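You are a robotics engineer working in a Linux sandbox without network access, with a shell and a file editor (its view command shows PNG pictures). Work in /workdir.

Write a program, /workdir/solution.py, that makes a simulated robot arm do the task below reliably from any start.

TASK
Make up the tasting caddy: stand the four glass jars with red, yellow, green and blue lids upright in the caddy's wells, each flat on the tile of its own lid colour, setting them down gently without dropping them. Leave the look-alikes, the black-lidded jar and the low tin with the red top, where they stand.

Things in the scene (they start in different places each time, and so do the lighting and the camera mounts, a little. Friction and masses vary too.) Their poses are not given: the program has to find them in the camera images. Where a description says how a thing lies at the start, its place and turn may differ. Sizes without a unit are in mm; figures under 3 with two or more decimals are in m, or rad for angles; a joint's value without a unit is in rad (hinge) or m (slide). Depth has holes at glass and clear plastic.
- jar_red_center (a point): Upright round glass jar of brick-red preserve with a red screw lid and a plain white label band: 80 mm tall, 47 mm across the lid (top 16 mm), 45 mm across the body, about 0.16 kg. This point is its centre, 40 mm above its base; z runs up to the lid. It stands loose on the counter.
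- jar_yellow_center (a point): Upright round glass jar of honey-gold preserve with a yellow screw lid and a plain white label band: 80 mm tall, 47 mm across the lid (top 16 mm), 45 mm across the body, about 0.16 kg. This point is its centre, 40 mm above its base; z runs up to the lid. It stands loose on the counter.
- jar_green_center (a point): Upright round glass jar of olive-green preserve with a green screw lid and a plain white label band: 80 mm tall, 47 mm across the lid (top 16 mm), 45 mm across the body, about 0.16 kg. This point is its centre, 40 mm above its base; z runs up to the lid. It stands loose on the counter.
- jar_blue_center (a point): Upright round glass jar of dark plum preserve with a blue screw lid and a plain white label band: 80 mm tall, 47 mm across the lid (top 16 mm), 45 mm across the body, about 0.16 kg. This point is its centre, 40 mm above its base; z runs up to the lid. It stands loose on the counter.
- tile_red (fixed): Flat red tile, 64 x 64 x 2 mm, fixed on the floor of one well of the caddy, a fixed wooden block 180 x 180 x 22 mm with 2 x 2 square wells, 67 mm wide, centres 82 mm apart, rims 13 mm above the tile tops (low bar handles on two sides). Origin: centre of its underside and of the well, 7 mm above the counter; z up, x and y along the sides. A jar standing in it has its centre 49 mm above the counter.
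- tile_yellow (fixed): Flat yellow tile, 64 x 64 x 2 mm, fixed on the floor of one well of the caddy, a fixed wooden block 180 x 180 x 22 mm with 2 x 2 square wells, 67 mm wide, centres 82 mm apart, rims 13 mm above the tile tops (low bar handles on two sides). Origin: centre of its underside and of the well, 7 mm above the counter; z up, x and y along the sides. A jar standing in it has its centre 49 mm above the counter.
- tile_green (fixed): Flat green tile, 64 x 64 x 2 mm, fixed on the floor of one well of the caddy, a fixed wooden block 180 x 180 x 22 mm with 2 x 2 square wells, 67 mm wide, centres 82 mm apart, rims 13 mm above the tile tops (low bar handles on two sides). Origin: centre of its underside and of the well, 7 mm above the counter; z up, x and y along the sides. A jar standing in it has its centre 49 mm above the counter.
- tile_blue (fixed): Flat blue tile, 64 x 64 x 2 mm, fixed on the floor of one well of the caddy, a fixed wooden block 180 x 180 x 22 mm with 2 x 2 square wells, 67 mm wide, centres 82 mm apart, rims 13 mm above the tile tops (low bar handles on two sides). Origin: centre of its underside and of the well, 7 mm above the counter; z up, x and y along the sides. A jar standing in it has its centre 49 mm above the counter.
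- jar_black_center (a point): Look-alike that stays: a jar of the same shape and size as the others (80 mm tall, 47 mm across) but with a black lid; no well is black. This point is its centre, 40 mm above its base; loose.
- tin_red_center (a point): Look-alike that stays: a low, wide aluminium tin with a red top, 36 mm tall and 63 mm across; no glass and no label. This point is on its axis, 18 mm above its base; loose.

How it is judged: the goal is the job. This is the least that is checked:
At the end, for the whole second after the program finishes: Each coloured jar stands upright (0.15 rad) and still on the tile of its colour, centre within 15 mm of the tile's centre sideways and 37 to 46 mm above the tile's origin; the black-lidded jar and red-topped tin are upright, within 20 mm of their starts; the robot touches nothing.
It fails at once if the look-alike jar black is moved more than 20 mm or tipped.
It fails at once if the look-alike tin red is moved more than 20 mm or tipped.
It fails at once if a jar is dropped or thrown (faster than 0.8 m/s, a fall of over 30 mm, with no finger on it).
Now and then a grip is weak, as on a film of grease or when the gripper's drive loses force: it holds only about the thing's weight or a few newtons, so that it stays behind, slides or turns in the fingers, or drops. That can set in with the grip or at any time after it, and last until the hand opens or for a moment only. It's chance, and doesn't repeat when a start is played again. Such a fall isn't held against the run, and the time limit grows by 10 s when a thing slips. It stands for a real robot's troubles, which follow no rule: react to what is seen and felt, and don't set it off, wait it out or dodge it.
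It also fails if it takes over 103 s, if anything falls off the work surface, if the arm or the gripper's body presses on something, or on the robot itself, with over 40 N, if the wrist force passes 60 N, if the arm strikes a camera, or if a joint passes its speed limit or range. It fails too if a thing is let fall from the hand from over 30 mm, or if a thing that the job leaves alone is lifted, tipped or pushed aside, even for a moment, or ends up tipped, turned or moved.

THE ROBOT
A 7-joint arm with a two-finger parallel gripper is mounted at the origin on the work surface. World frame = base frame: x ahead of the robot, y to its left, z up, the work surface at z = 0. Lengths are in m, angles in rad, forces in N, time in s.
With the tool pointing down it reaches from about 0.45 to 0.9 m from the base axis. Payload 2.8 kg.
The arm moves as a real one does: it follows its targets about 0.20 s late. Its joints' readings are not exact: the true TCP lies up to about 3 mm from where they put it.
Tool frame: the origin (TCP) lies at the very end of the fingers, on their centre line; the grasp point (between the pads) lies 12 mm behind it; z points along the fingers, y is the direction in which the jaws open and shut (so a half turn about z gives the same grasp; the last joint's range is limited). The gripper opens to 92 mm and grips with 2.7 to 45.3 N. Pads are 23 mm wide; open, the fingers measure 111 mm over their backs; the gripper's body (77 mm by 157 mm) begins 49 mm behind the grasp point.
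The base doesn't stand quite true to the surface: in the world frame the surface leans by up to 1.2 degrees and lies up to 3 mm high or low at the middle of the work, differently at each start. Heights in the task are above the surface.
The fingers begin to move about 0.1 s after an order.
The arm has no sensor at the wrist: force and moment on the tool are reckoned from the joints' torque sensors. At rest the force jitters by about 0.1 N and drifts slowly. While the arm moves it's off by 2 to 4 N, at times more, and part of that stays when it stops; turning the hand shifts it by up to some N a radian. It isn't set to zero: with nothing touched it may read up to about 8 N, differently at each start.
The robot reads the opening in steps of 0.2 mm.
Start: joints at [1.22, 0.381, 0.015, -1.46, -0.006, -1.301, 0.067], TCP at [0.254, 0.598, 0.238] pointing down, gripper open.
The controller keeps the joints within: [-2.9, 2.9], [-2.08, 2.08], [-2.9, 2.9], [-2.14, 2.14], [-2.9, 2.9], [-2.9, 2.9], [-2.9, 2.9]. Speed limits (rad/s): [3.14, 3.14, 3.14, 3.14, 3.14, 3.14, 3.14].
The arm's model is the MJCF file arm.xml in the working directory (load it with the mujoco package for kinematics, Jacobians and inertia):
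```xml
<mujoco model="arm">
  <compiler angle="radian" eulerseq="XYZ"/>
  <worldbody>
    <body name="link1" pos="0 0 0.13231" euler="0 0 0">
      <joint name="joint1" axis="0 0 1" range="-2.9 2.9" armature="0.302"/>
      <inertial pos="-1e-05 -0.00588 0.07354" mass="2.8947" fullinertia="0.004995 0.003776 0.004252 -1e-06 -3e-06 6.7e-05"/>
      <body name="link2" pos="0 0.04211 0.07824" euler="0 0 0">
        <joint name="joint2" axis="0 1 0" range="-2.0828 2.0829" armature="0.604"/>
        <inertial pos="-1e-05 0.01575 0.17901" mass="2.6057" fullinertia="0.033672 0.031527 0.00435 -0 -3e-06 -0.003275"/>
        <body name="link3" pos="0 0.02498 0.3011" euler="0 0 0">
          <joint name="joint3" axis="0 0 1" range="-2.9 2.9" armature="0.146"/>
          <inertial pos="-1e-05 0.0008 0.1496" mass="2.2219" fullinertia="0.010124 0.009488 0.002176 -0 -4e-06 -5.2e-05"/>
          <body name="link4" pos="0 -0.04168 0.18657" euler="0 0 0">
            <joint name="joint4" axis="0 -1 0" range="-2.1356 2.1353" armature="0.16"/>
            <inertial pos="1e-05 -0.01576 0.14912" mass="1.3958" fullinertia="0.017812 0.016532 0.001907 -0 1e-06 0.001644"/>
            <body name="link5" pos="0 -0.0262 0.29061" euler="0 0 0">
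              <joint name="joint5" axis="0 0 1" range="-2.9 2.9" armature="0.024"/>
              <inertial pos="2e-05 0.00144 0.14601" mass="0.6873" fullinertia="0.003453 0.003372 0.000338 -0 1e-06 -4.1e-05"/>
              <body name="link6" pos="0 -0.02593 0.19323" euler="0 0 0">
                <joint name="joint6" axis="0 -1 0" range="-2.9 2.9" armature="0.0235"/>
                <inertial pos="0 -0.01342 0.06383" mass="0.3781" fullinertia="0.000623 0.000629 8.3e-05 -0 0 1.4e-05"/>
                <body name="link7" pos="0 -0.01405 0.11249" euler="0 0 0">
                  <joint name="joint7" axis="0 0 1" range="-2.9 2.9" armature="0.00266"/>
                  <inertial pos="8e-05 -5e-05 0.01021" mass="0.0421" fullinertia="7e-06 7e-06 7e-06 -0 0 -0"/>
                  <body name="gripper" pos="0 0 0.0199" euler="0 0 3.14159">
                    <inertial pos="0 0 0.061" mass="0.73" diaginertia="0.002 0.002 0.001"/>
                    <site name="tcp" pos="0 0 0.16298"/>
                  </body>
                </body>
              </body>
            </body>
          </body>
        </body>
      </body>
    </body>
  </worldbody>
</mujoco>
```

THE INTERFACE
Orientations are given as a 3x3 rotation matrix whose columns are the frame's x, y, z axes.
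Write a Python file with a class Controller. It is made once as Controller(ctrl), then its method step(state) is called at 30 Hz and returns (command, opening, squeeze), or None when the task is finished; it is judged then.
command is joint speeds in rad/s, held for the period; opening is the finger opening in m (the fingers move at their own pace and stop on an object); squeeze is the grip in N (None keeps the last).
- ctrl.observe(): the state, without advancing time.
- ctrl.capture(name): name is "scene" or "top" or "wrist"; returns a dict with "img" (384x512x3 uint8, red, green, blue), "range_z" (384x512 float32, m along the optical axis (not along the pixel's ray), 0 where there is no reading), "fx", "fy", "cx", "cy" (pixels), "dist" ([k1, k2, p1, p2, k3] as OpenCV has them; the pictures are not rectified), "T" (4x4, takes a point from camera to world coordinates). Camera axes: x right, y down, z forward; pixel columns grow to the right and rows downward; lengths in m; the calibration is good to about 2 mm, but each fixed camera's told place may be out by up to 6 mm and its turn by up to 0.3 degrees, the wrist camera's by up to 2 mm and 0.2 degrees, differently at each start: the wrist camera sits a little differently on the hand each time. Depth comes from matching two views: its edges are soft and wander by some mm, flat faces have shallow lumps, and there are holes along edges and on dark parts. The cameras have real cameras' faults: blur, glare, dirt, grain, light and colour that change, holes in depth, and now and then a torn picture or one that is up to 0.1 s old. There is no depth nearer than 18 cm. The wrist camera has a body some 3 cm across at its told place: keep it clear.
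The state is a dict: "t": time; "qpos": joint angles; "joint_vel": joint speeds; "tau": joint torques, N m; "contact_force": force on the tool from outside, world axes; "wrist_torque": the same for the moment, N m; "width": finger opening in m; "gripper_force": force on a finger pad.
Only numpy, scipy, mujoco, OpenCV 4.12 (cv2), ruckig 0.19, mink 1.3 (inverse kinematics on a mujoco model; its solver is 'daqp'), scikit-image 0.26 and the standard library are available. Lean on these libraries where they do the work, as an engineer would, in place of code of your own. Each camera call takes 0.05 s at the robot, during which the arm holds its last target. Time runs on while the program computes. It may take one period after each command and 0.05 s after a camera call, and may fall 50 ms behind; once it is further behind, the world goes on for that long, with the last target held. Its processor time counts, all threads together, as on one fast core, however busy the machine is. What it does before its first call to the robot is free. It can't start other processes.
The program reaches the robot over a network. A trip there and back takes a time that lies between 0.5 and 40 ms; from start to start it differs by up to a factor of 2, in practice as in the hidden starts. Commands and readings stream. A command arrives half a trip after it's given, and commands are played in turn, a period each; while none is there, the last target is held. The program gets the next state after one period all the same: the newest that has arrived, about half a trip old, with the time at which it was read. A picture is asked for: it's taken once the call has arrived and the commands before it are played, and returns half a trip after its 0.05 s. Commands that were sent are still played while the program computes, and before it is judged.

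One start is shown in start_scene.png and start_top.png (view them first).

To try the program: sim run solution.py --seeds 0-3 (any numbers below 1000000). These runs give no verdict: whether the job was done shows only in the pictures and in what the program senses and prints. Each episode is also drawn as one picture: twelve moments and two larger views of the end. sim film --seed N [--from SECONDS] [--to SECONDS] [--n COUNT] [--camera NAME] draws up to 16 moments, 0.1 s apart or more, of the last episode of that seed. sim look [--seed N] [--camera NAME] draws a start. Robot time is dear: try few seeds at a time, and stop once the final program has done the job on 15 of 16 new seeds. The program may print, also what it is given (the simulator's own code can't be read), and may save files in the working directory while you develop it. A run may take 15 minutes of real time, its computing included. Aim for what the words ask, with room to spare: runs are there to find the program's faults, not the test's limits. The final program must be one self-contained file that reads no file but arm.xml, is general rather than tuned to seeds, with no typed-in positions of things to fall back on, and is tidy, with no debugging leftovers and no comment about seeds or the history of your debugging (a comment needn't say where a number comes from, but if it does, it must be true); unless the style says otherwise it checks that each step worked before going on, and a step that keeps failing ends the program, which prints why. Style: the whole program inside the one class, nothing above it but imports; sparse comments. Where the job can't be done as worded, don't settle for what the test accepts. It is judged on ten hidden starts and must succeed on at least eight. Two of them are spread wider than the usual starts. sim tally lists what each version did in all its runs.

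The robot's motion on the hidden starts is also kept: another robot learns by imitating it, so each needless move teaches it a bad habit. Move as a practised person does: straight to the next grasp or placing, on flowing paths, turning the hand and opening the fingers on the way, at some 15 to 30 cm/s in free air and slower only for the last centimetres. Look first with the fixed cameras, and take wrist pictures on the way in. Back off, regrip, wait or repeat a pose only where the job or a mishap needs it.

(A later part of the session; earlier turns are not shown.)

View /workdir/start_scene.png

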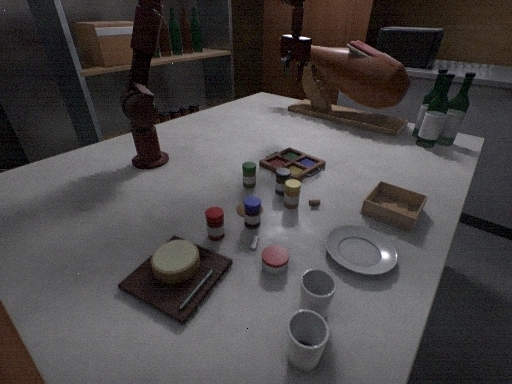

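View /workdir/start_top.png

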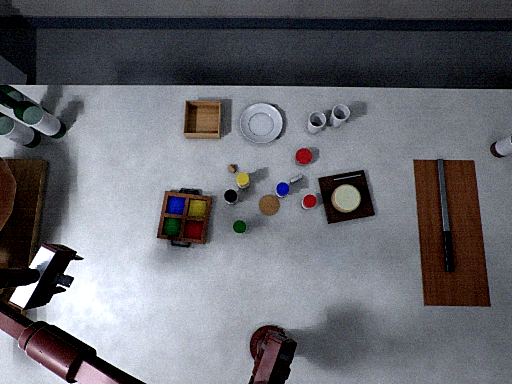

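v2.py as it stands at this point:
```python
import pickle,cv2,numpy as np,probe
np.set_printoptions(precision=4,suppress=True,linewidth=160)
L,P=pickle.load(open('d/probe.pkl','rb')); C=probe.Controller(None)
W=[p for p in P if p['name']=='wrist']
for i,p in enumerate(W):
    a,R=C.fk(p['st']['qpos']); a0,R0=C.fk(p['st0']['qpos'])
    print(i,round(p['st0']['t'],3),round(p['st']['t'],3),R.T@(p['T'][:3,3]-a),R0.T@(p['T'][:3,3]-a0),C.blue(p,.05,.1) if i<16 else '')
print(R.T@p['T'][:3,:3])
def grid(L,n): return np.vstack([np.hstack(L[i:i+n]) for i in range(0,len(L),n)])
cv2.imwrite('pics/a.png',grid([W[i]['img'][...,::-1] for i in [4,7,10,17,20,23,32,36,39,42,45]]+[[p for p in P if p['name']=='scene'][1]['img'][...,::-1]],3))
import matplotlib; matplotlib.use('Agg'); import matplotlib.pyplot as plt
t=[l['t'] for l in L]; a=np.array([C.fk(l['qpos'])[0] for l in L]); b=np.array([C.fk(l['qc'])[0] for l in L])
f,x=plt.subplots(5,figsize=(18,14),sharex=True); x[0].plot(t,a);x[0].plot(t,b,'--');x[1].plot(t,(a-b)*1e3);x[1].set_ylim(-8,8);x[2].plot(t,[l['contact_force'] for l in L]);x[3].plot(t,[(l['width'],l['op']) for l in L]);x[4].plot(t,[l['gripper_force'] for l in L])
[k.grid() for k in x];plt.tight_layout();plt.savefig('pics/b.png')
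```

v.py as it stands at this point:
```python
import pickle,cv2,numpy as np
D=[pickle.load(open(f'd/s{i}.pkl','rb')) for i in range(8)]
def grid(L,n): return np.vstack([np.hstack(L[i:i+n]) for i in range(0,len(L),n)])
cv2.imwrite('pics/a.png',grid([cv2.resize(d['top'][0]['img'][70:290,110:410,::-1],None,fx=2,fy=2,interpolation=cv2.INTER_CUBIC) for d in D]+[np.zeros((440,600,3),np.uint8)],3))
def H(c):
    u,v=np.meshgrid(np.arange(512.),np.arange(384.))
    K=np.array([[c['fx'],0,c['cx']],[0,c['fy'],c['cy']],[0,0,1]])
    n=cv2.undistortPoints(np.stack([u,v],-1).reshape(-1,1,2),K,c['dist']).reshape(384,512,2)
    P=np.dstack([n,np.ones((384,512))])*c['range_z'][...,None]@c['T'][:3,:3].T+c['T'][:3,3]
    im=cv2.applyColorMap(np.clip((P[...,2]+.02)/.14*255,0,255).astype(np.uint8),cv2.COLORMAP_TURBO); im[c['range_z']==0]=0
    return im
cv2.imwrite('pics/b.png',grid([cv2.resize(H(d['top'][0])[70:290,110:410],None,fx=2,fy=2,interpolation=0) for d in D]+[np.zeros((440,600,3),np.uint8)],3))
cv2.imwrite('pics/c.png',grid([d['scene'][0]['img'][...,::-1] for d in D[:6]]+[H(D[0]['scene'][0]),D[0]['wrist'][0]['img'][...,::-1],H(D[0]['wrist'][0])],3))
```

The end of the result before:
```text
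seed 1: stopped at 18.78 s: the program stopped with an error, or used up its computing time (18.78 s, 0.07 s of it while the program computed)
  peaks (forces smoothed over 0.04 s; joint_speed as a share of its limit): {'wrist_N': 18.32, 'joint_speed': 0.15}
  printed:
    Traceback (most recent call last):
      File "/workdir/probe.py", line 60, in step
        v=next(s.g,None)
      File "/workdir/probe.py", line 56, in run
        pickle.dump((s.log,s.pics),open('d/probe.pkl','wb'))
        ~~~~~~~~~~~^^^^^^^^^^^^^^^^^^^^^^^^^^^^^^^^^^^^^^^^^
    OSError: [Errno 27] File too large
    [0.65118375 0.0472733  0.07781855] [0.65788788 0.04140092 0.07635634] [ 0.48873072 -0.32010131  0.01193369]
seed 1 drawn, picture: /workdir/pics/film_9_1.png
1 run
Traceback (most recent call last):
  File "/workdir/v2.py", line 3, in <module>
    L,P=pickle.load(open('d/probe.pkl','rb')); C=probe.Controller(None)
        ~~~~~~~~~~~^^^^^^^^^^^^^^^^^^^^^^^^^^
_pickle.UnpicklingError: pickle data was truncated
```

```bash
cd /workdir; ls -l d/probe.pkl; cat > rec.py <<'E'
import pickle
u=pickle._Unpickler(open('d/probe.pkl','rb'))
try: u.load()
except Exception as e: print(e)
ds=[v for v in u.memo.values() if isinstance(v,dict)]
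L=[d for d in ds if 'qc' in d]; P=[d for d in ds if 'name' in d]
print(len(L),len(P)); pickle.dump((L,P),open('d/probe2.pkl','wb'))
E
python3 rec.py
```

View /workdir/pics/film_9_1.png

```text
-rw-r--r-- 1 agent agent 67108864 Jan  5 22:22 d/probe.pkl

481 48
```

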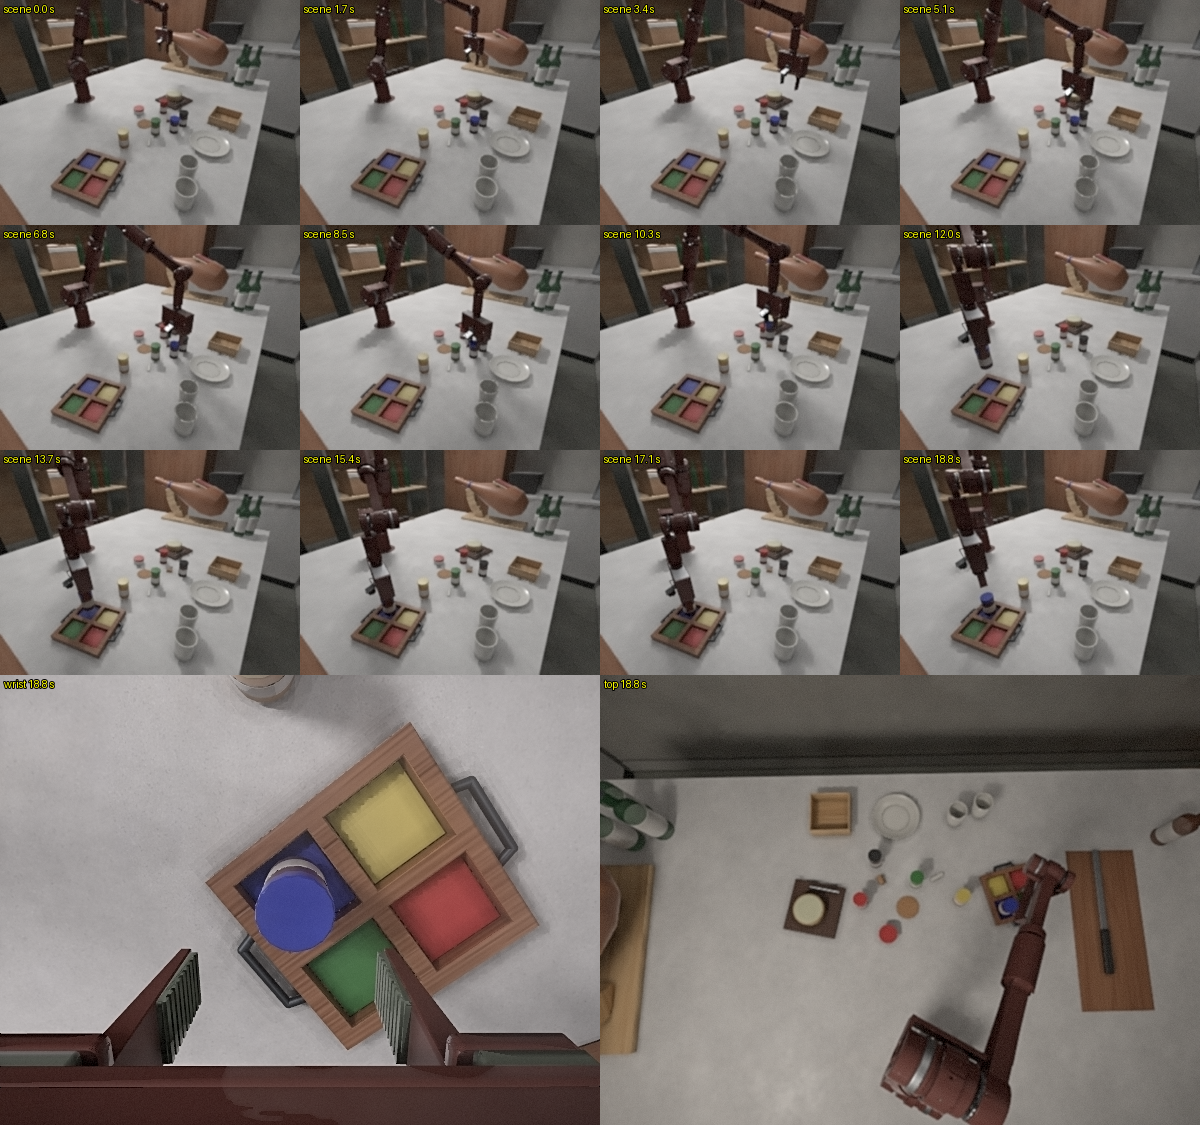

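```bash
cd /workdir; sed -i 's/probe.pkl/probe2.pkl/; s/\[4,7,10,17,20,23,32,36,39,42,45\]/[4,7,10,15,18,21,31,35,38,41,43]/' v2.py; python3 v2.py
```

View /workdir/pics/a.png

```text
0 3.267 3.317 [ 0.0706  0.0007 -0.1433] [ 0.0698  0.0019 -0.143 ] [nan nan nan]
1 3.417 3.467 [ 0.0706  0.0014 -0.143 ] [ 0.0698  0.0019 -0.143 ] [nan nan nan]
2 3.567 3.617 [ 0.0742  0.0001 -0.1455] [ 0.0698  0.0019 -0.1429] [nan nan nan]
3 3.717 3.775 [ 0.0765 -0.0007 -0.1451] [ 0.0697  0.002  -0.143 ] [nan nan nan]
4 3.875 3.925 [ 0.0759 -0.0003 -0.145 ] [ 0.0698  0.0019 -0.1429] [nan nan nan]
5 4.025 4.075 [ 0.0767 -0.0007 -0.1453] [ 0.0697  0.002  -0.143 ] [0.6447 0.0504 0.0762]
6 4.175 4.225 [ 0.0767 -0.0007 -0.1453] [ 0.0698  0.0019 -0.143 ] [0.6492 0.0478 0.0764]
7 4.325 4.375 [ 0.076  -0.0004 -0.1449] [ 0.0698  0.0019 -0.143 ] [0.6535 0.0432 0.0764]
8 4.475 4.525 [ 0.0742  0.0003 -0.1443] [ 0.0698  0.0019 -0.143 ] [0.6578 0.0406 0.0763]
9 4.625 4.675 [ 0.0725  0.0009 -0.1441] [ 0.0698  0.0019 -0.143 ] [0.6582 0.0405 0.0764]
10 5.375 5.425 [ 0.0697  0.002  -0.143 ] [ 0.0698  0.0019 -0.1429] [0.6578 0.0413 0.0764]
11 5.375 5.475 [ 0.0696  0.002  -0.143 ] [ 0.0698  0.0019 -0.1429] [0.6578 0.0412 0.0763]
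12 5.375 5.525 [ 0.0696  0.002  -0.143 ] [ 0.07    0.0018 -0.1429] [0.6579 0.0414 0.0764]
13 5.692 5.742 [ 0.0701  0.0014 -0.1438] [ 0.0697  0.0019 -0.1429] [0.6577 0.0409 0.0763]
14 5.908 5.958 [ 0.0703  0.0009 -0.1452] [ 0.0698  0.0019 -0.143 ] [0.6569 0.0401 0.0763]
15 6.125 6.183 [ 0.0701  0.0011 -0.145 ] [ 0.0698  0.0019 -0.143 ] [0.6584 0.0423 0.0763]
16 6.383 6.433 [ 0.0697  0.0018 -0.1447] [ 0.0698  0.0019 -0.1429] 
17 6.633 6.683 [ 0.0697  0.0019 -0.1471] [ 0.0698  0.0019 -0.1429] 
18 6.883 6.933 [ 0.0698  0.0019 -0.1475] [ 0.0698  0.0019 -0.1429] 
19 7.133 7.183 [ 0.0698  0.002  -0.1456] [ 0.0698  0.002  -0.143 ] 
20 7.683 7.733 [ 0.0698  0.0019 -0.143 ] [ 0.0698  0.0019 -0.143 ] 
21 8.733 8.783 [ 0.0698  0.002  -0.143 ] [ 0.0698  0.0019 -0.1429] 
22 9.1 9.15 [ 0.0702  0.0028 -0.139 ] [ 0.0698  0.0019 -0.1429] 
23 9.417 9.467 [ 0.0697  0.002  -0.1335] [ 0.0697  0.002  -0.143 ] 
24 9.733 9.783 [ 0.0697  0.0018 -0.1374] [ 0.0698  0.0019 -0.143 ] 
25 9.917 9.967 [ 0.0705  0.0022 -0.1417] [ 0.0698  0.0019 -0.1429] 
26 10.1 10.158 [ 0.0771  0.002  -0.1422] [ 0.0716  0.0016 -0.1424] 
27 10.292 10.342 [ 0.0774  0.002  -0.1429] [ 0.0698  0.0019 -0.1429] 
28 10.475 10.525 [ 0.0795  0.003  -0.1429] [ 0.0698  0.0019 -0.143 ] 
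29 10.658 10.708 [ 0.0815  0.0028 -0.1428] [ 0.0698  0.0019 -0.1429] 
30 10.842 10.892 [ 0.0836  0.0024 -0.1428] [ 0.0698  0.0019 -0.1429] 
31 11.025 11.075 [ 0.0827  0.0029 -0.1428] [ 0.0698  0.0019 -0.143 ] 
32 11.208 11.258 [ 0.083   0.0027 -0.1428] [ 0.0698  0.0019 -0.1429] 
33 11.392 11.442 [ 0.0928  0.003  -0.1427] [ 0.0806  0.0024 -0.1429] 
34 11.575 11.625 [ 0.0793  0.003  -0.1429] [ 0.0698  0.0019 -0.143 ] 
35 11.758 11.808 [ 0.0844  0.0021 -0.1424] [ 0.077   0.0022 -0.1427] 
36 11.942 11.992 [ 0.0739  0.002  -0.143 ] [ 0.0698  0.0019 -0.1429] 
37 12.492 12.542 [ 0.0699  0.0019 -0.1429] [ 0.0698  0.0019 -0.1429] 
38 12.742 12.8 [ 0.0699  0.0013 -0.1439] [ 0.0697  0.002  -0.1428] 
39 13.0 13.05 [ 0.0697  0.0024 -0.1473] [ 0.0698  0.0019 -0.1429] 
40 13.25 13.3 [ 0.0698  0.0019 -0.1484] [ 0.0698  0.0019 -0.1429] 
41 13.5 13.55 [ 0.0698  0.0019 -0.1478] [ 0.0698  0.0019 -0.143 ] 
42 13.75 13.8 [ 0.0698  0.002  -0.1455] [ 0.0698  0.0019 -0.1429] 
43 16.933 16.983 [ 0.0698  0.0019 -0.1429] [ 0.0698  0.0019 -0.1429] 
44 17.317 17.367 [ 0.0698  0.0017 -0.138 ] [ 0.0698  0.0019 -0.1429] 
[[-0.0006 -0.9633 -0.2684]
 [ 1.     -0.0004 -0.0011]
 [ 0.0009 -0.2684  0.9633]]
numpy/_core/fromnumeric.py:3860: RuntimeWarning: Mean of empty slice.
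  return _methods._mean(a, axis=axis, dtype=dtype,
numpy/_core/_methods.py:136: RuntimeWarning: invalid value encountered in divide
  ret = um.true_divide(
Traceback (most recent call last):
  File "/workdir/v2.py", line 11, in <module>
    import matplotlib; matplotlib.use('Agg'); import matplotlib.pyplot as plt
    ^^^^^^^^^^^^^^^^^
ModuleNotFoundError: No module named 'matplotlib'
```

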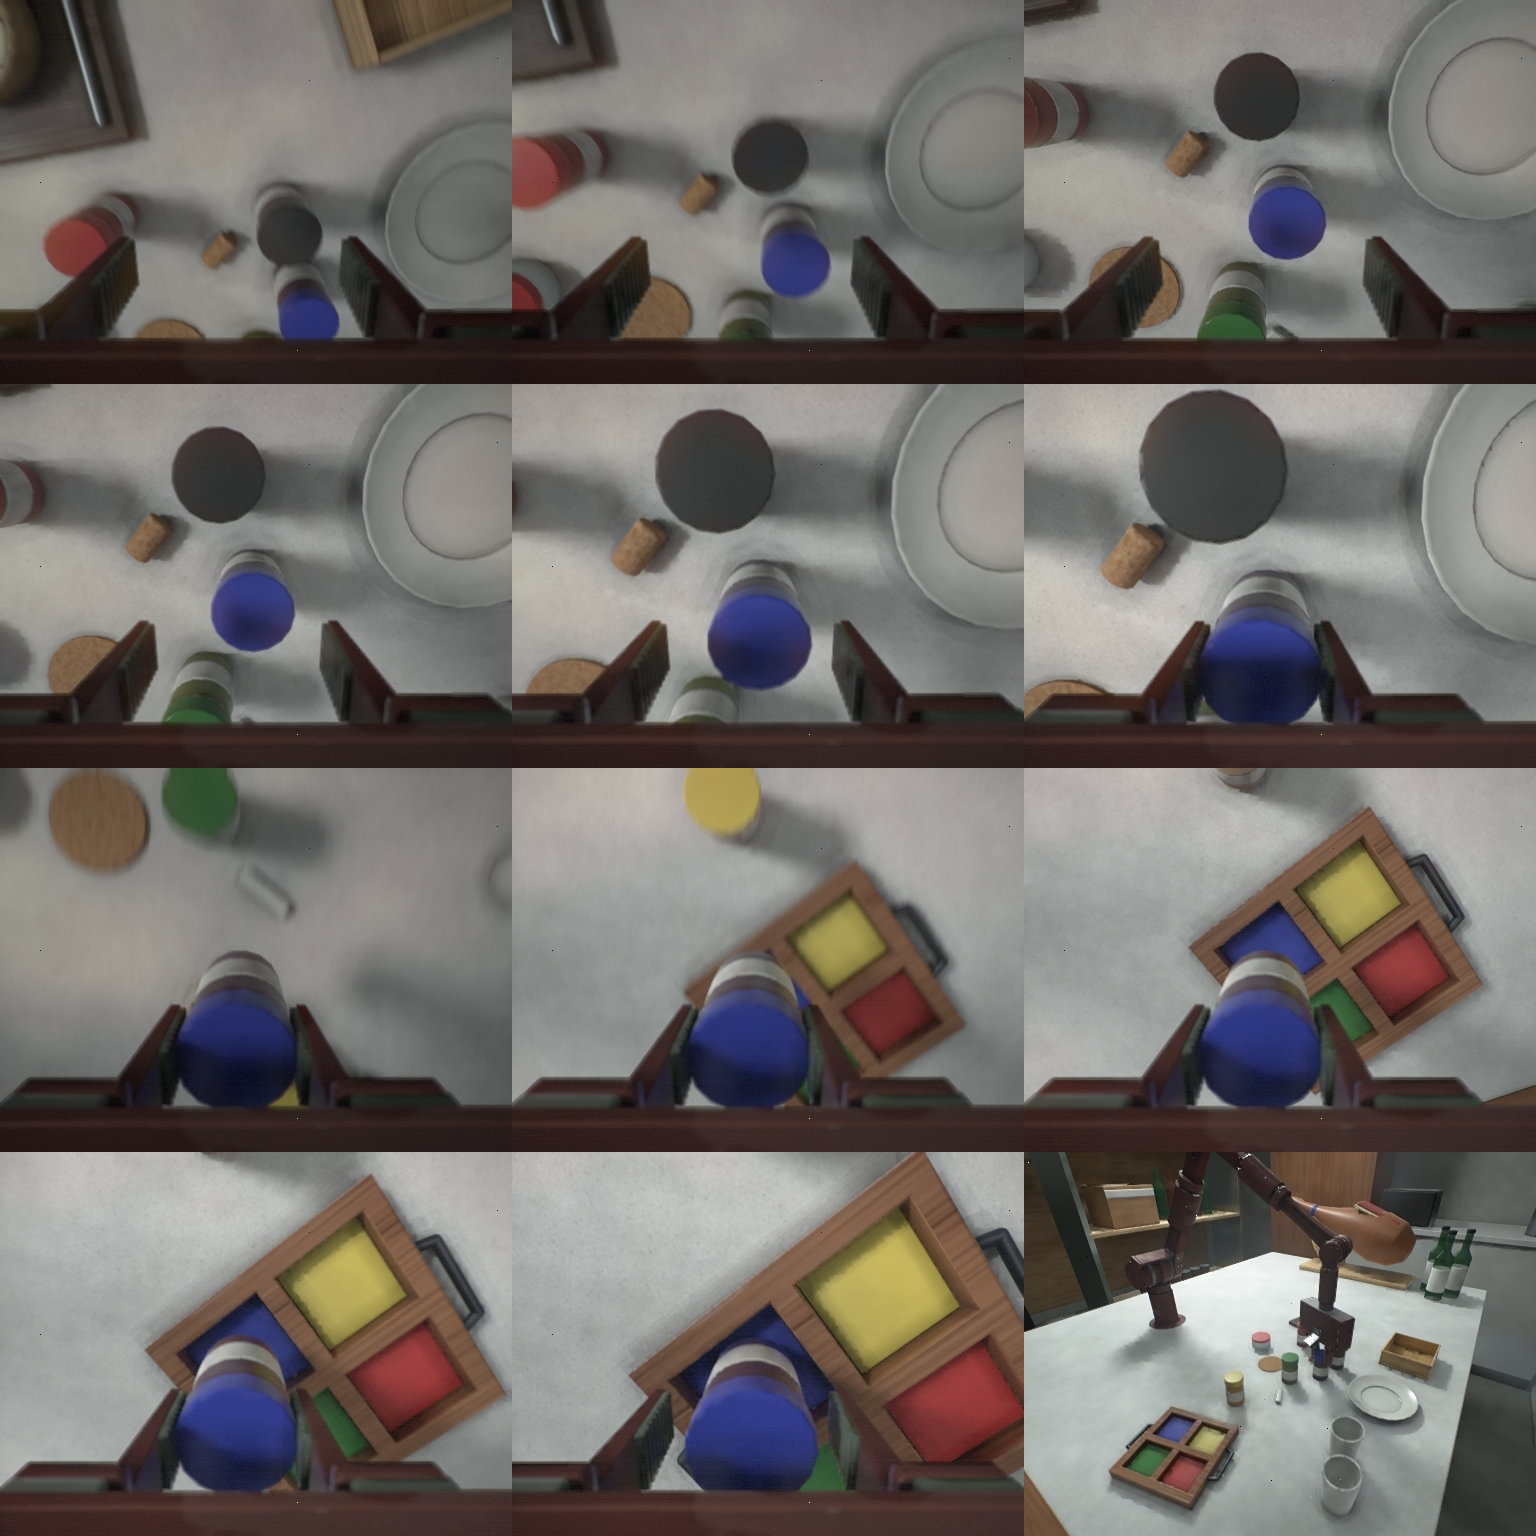

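```bash
cd /workdir; cat > plot.py <<'E'
import cv2,numpy as np
def plot(t,panels,f,W=1800,H=240):
    out=[];t=np.array(t)
    for name,y,*lim in panels:
        y=np.array(y,float).reshape(len(t),-1); lo,hi=lim if lim else (y.min(),y.max()+1e-9)
        im=np.full((H,W,3),255,np.uint8); X=lambda a:50+(a-t[0])/(t[-1]-t[0])*(W-60); Y=lambda a:np.clip(H-12-(a-lo)/(hi-lo)*(H-24),0,H)
        for s in range(int(t[0])+1,int(t[-1])+1): cv2.line(im,(int(X(s)),0),(int(X(s)),H),(220,)*3); cv2.putText(im,str(s),(int(X(s)),H-2),0,.35,(0,0,0))
        for v in np.linspace(lo,hi,5): cv2.line(im,(50,int(Y(v))),(W,int(Y(v))),(220,)*3); cv2.putText(im,'%.3g'%v,(0,int(Y(v))+4),0,.4,(0,0,0))
        for k in range(y.shape[1]): cv2.polylines(im,[np.c_[X(t),Y(y[:,k])].astype(np.int32)],False,[(0,0,220),(0,160,0),(220,0,0),(150,150,255),(130,220,130),(255,170,170),(0,0,0)][k],1,cv2.LINE_AA)
        cv2.putText(im,name,(60,14),0,.5,(0,0,0)); out.append(im)
    cv2.imwrite(f,np.vstack(out))
E
cat > v3.py <<'E'
import pickle,numpy as np,probe
from plot import plot
np.set_printoptions(precision=4,suppress=True,linewidth=160)
L,P=pickle.load(open('d/probe2.pkl','rb')); C=probe.Controller(None)
t=[l['t'] for l in L]; a=np.array([C.fk(l['qpos'])[0] for l in L]); b=np.array([C.fk(l['qc'])[0] for l in L])
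plot(t,[('p',np.c_[a,b]),('err',(a-b)*1e3,-8,8),('F',[l['contact_force'] for l in L]),('w',[(l['width'],l['op']) for l in L]),('g',[l['gripper_force'] for l in L]),('qv',[l['joint_vel'] for l in L])],'pics/b.png')
for l,x,y in zip(L,a,b):
    if 7.0<l['t']<8.5 or 14.8<l['t']<16.8: print('%.3f'%l['t'],x[2].round(4),y[2].round(4),l['contact_force'].round(1),round(l['width'],4),l['op'],round(l['gripper_force'],1))
E
python3 v3.py
```

View /workdir/pics/b.png

```text
7.033 0.0611 0.0475 [ 1.1 -2.7 -0.4] 0.0739 0.074 0.0
7.067 0.0589 0.0467 [ 0.8 -3.6  0.3] 0.0739 0.074 0.0
7.100 0.0568 0.0464 [ 0.1 -2.8  0.3] 0.0739 0.074 0.0
7.133 0.0548 0.0464 [-0.1 -2.7  0.7] 0.0739 0.074 0.0
7.217 0.0508 0.0464 [ 0.4 -2.6  0.2] 0.0739 0.074 0.0
7.250 0.0497 0.0464 [-0.2 -2.5 -0.1] 0.0739 0.074 0.0
7.283 0.0488 0.0464 [ 0.  -2.6  0.2] 0.0739 0.074 0.0
7.317 0.0482 0.0464 [-0.1 -2.5  0.6] 0.0739 0.074 0.0
7.350 0.0478 0.0464 [ 0.  -2.7  0.5] 0.0739 0.074 0.0
7.383 0.0475 0.0464 [ 0.1 -3.   0.8] 0.0739 0.074 0.0
7.417 0.0473 0.0464 [-0.2 -2.8  0.7] 0.0739 0.074 0.0
7.450 0.0471 0.0464 [-0.3 -2.6  0.5] 0.0739 0.074 0.0
7.483 0.047 0.0464 [-0.4 -2.5  0.6] 0.0739 0.074 0.0
7.517 0.0469 0.0464 [-0.5 -2.5  0.8] 0.0739 0.074 0.0
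7.550 0.0469 0.0464 [-0.4 -2.5  0.6] 0.0739 0.074 0.0
7.583 0.0468 0.0464 [-0.4 -2.5  0.7] 0.0739 0.074 0.0
7.617 0.0468 0.0464 [-0.4 -2.3  0.6] 0.0739 0.074 0.0
7.650 0.0467 0.0464 [-0.2 -2.6  0.6] 0.0739 0.074 0.0
7.683 0.0467 0.0464 [-0.1 -2.6  0.7] 0.0739 0 0.0
7.767 0.0466 0.0464 [-0.  -2.5  0.9] 0.0739 0 0.0
7.800 0.0466 0.0464 [-0.  -2.5  1. ] 0.0739 0 0.0
7.833 0.0466 0.0464 [-0.  -2.5  0.8] 0.0739 0 0.0
7.867 0.0466 0.0464 [ 0.  -2.5  0.9] 0.0711 0 0.0
7.900 0.0466 0.0464 [ 0.1 -2.5  0.8] 0.0654 0 0.0
7.933 0.0466 0.0464 [ 0.1 -2.6  0.9] 0.0582 0 0.0
7.967 0.0466 0.0464 [ 0.7 -3.7  0.6] 0.0502 0 0.2
8.000 0.0467 0.0464 [ 2.5 -1.7  3. ] 0.046 0 25.0
8.033 0.0467 0.0464 [ 1.1 -1.9  1.3] 0.0459 0 25.0
8.067 0.0467 0.0464 [ 1.3 -2.3  0.9] 0.0459 0 25.0
8.100 0.0467 0.0464 [ 1.5 -2.3  1.3] 0.0459 0 25.0
8.133 0.0467 0.0464 [ 1.6 -2.   1.2] 0.0459 0 25.0
8.167 0.0467 0.0464 [ 1.9 -1.9  1.1] 0.0459 0 25.0
8.200 0.0467 0.0464 [ 1.7 -2.   1. ] 0.0459 0 24.9
8.233 0.0466 0.0464 [ 1.7 -1.7  0.7] 0.0459 0 24.7
8.267 0.0466 0.0464 [ 1.4 -1.9  0.6] 0.0459 0 24.7
8.300 0.0466 0.0464 [ 1.5 -2.1  0.8] 0.0459 0 24.7
8.333 0.0466 0.0464 [ 1.8 -2.2  0.7] 0.0459 0 24.7
8.367 0.0466 0.0464 [ 1.4 -2.3  0.8] 0.0459 0 24.7
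8.400 0.0466 0.0464 [ 1.5 -2.1  0.6] 0.0459 0 24.7
8.433 0.0466 0.0464 [ 1.5 -2.   0.3] 0.0459 0 24.7
8.467 0.0466 0.0464 [ 1.4 -2.1  0.5] 0.0459 0 24.7
14.833 0.069 0.0646 [ 0.9 -1.6 -1.7] 0.046 0 24.7
14.867 0.0683 0.0639 [ 0.5 -1.5 -2. ] 0.046 0 24.7
14.900 0.0677 0.0633 [ 0.3 -1.2 -1.9] 0.046 0 24.7
14.933 0.0671 0.0627 [-0.3 -1.4 -1.4] 0.046 0 24.7
14.967 0.0664 0.062 [ 0.2 -2.  -1.3] 0.046 0 24.7
15.000 0.0658 0.0614 [ 0.6 -2.7 -1.7] 0.046 0 24.7
15.033 0.0652 0.0607 [ 0.5 -2.4 -1.8] 0.046 0 24.7
15.067 0.0645 0.0601 [ 0.4 -2.6 -1.8] 0.046 0 24.7
15.100 0.0639 0.0594 [ 0.1 -3.4 -1.2] 0.046 0 24.7
15.133 0.0632 0.0588 [ 0.2 -3.2 -0.9] 0.046 0 24.7
15.167 0.0626 0.0582 [ 0.2 -3.1 -1.4] 0.046 0 24.7
15.200 0.062 0.0575 [ 0.6 -2.8 -1.8] 0.046 0 24.7
15.233 0.0613 0.0569 [ 0.4 -2.5 -2.3] 0.046 0 24.7
15.267 0.0607 0.0562 [ 0.4 -2.1 -2.5] 0.046 0 24.7
15.300 0.0601 0.0556 [ 0.3 -2.2 -1.9] 0.046 0 24.7
15.333 0.0598 0.055 [-0.  -2.1  0.6] 0.0459 0 24.7
15.367 0.0595 0.0543 [ 0.6 -1.9  2.2] 0.0459 0 24.7
15.400 0.0591 0.0537 [ 0.3 -1.5  1.8] 0.0459 0 24.7
15.433 0.0585 0.053 [-0.1 -2.9  2.4] 0.0459 0 24.7
15.467 0.0579 0.0524 [-0.  -2.7  2.4] 0.0459 0 24.7
15.500 0.0573 0.0518 [ 0.6 -2.7  2.3] 0.0459 0 24.7
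15.533 0.0567 0.0518 [-0.3 -1.3  5.6] 0.0459 0 25.0
15.567 0.0566 0.0518 [-1.5 -0.8  8.8] 0.0459 0 25.0
15.600 0.0565 0.0518 [-2.4 -0.8 10.9] 0.0459 0 25.0
15.633 0.0565 0.0518 [-3.1 -0.3 12.3] 0.0459 0 25.0
15.667 0.0565 0.0518 [-3.7  0.1 13.7] 0.0459 0 25.0
15.700 0.0564 0.0518 [-4.3  0.3 14.2] 0.0459 0 25.0
15.733 0.0564 0.0518 [-4.4  0.7 14.9] 0.0459 0 25.0
15.767 0.0564 0.0518 [-4.6  0.9 15.4] 0.0459 0 25.0
15.800 0.0564 0.0518 [-4.8  0.9 15.7] 0.0459 0 25.0
15.833 0.0564 0.0518 [-5.  1. 16.] 0.0459 0 25.0
15.867 0.0564 0.0518 [-5.1  1.  16.2] 0.0459 0 25.0
15.900 0.0564 0.0518 [-5.2  1.2 16.3] 0.0459 0 25.0
15.933 0.0564 0.0518 [-5.3  1.2 16.5] 0.0459 0 25.0
15.967 0.0564 0.0518 [-5.3  1.3 16.5] 0.0459 0 25.0
16.000 0.0564 0.0518 [-5.3  1.2 16.6] 0.0459 0 25.0
16.033 0.0564 0.0518 [-5.5  1.2 16.6] 0.0459 0 25.0
16.067 0.0564 0.0518 [-5.4  1.2 16.6] 0.0459 0 25.0
16.100 0.0564 0.0518 [-5.3  1.1 16.7] 0.0459 0 25.0
16.133 0.0564 0.0518 [-5.3  1.1 16.5] 0.0459 0 25.0
16.167 0.0564 0.0518 [-5.3  1.1 16.5] 0.0459 0 25.0
16.200 0.0564 0.0518 [-5.4  1.1 16.5] 0.0459 0 25.0
16.233 0.0564 0.0518 [-5.3  1.1 16.5] 0.0459 0.07 25.0
16.267 0.0564 0.0518 [-5.4  1.1 16.5] 0.0459 0.07 25.0
16.300 0.0564 0.0518 [-5.3  1.1 16.5] 0.0459 0.07 25.0
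16.333 0.0564 0.0518 [-5.3  1.1 16.5] 0.0459 0.07 25.0
16.367 0.055 0.0518 [-0.5 -3.8  0.5] 0.0487 0.07 0.2
16.400 0.0535 0.0518 [ 0.3 -3.9 -1. ] 0.0544 0.07 0.0
16.433 0.0528 0.0518 [ 0.5 -2.9  0.2] 0.0615 0.07 0.0
16.467 0.0523 0.0518 [ 0.7 -2.6 -0.4] 0.0657 0.07 0.0
16.500 0.0519 0.0518 [-0.1 -1.6 -0.1] 0.0679 0.07 0.0
16.533 0.0517 0.0518 [ 0.9 -1.8 -0.4] 0.069 0.07 0.0
16.567 0.0516 0.0518 [ 0.8 -2.  -0.3] 0.0694 0.07 0.0
16.600 0.0515 0.0518 [ 0.9 -1.7 -0. ] 0.0697 0.07 0.0
16.633 0.0515 0.0518 [ 0.8 -1.6 -0. ] 0.0699 0.07 0.0
16.667 0.0514 0.0518 [ 0.5 -1.9  0.1] 0.0699 0.07 0.0
16.700 0.0514 0.0518 [ 0.5 -1.8  0.2] 0.07 0.07 0.0
16.733 0.0514 0.0518 [ 0.6 -1.8  0.3] 0.07 0.07 0.0
16.767 0.0514 0.0518 [ 0.5 -1.9  0.2] 0.07 0.07 0.0
```

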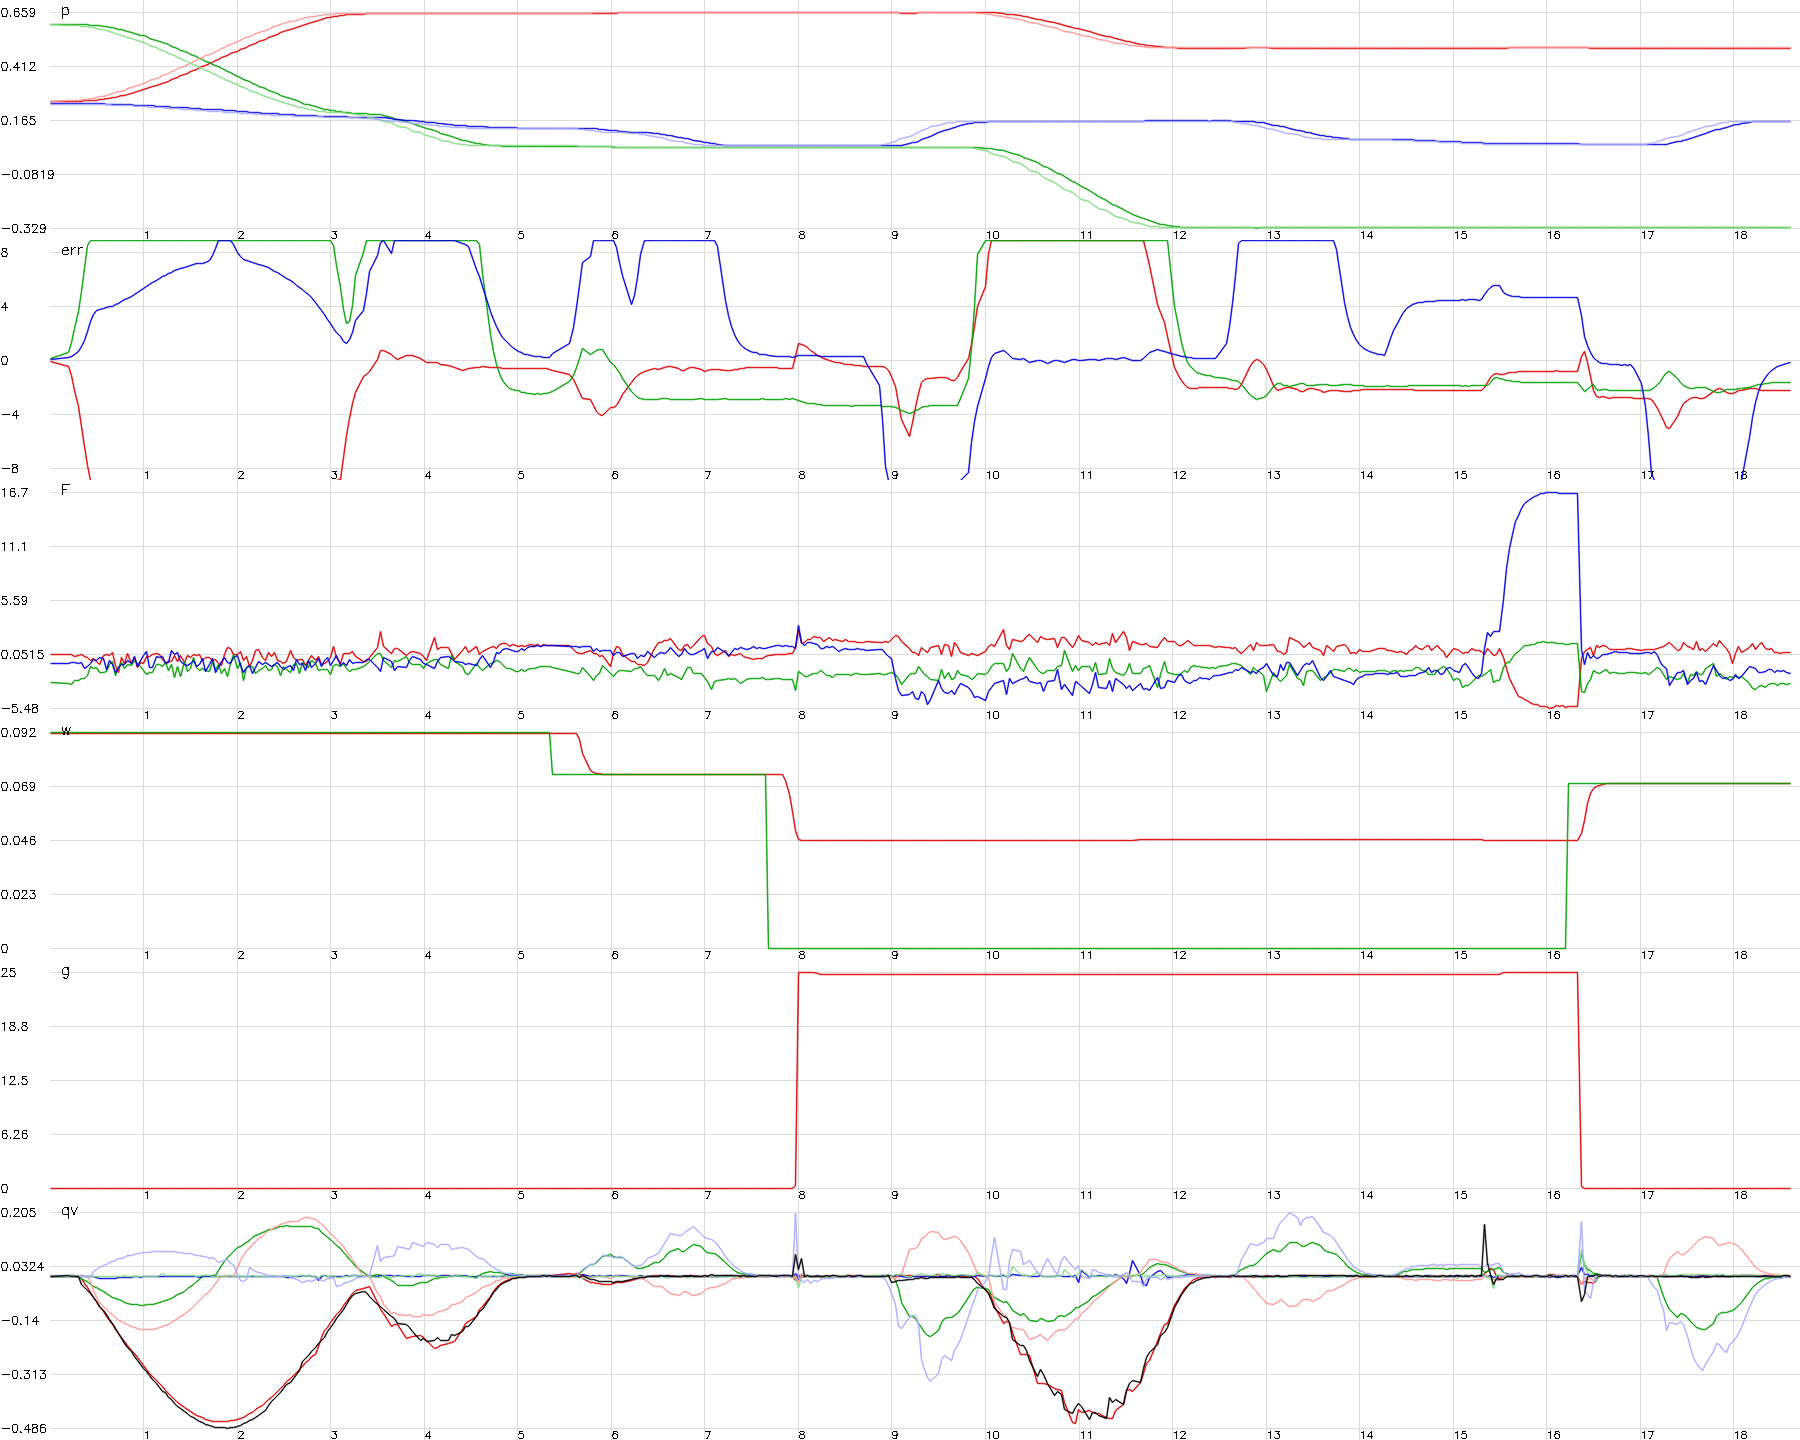

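```bash
cd /workdir; python3 -c "
import pickle,numpy as np,mink,inspect
np.set_printoptions(precision=1,suppress=True,linewidth=160)
L,P=pickle.load(open('d/probe2.pkl','rb'))
print((L[0]['qpos']-[1.22, 0.381, 0.015, -1.46, -0.006, -1.301, 0.067])*1e3)
for T in [0.1,.5,1,2,5.3,7.6,8.6,12.4,14.2,15.2,15.4,15.5,16.2,16.8,18.5]:
    l=min(L,key=lambda l:abs(l['t']-T)); print(T,(l['qpos']-l['qc'])*1e3)
print(inspect.signature(mink.solve_ik),inspect.signature(mink.FrameTask),inspect.signature(mink.ConfigurationLimit),inspect.signature(mink.PostureTask))
"
```

```text
[ 2.5 -0.1  2.7  0.   0.3  2.7  1.8]
0.1 [ 0.3  0.1  0.   0.3 -0.  -0.1  0.3]
0.5 [ 25.2  11.5  -0.1  23.8  -0.5 -10.4  25. ]
1 [ 68.2  20.1  -2.4  38.3  -1.5 -20.1  71.4]
2 [ 98.2 -28.5  -2.7 -21.1  -1.1  -9.1 101.5]
5.3 [-1.4 -0.  -2.3  0.1 -0.1 -2.7 -1.6]
7.6 [-2.  -0.3 -2.2  0.3 -0.2 -2.8 -1.7]
8.6 [-2.7 -0.1 -2.2  0.2 -0.6 -2.1  3. ]
12.4 [-1.1 -0.1 -2.5 -0.1  0.2 -2.7 -1.4]
14.2 [-2.2 -0.3 -2.4  0.3 -0.2 -2.9 -1.6]
15.2 [ -2.2  -5.5  -2.4   2.8  -0.  -10.9  -1.8]
15.4 [ -1.1  -6.4  -2.4   3.9   0.1 -11.3   1.7]
15.5 [ -0.1  -6.7  -2.4   3.8  -0.6 -11.2   0.7]
16.2 [ 0.4 -5.3 -3.2  3.5 -0.8 -8.5  0.2]
16.8 [-3.1  0.7 -2.2 -0.2 -0.6 -2.6 -1.6]
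18.5 [-2.1  0.5 -2.3 -0.4 -0.2 -2.1 -1.6]
(configuration: mink.configuration.Configuration, tasks: Sequence[mink.tasks.task.BaseTask], dt: float, solver: str, damping: float = 1e-12, safety_break: bool = False, limits: Optional[Sequence[mink.limits.limit.Limit]] = None, constraints: Optional[Sequence[mink.tasks.task.Task]] = None, **kwargs) -> numpy.ndarray (frame_name: 'str | int', frame_type: 'str', position_cost: 'npt.ArrayLike', orientation_cost: 'npt.ArrayLike', gain: 'float' = 1.0, lm_damping: 'float' = 0.0) (model: mujoco._structs.MjModel, gain: float = 0.95, min_distance_from_limits: float = 0.0) (model: 'mujoco.MjModel', cost: 'npt.ArrayLike', gain: 'float' = 1.0, lm_damping: 'float' = 0.0)
```

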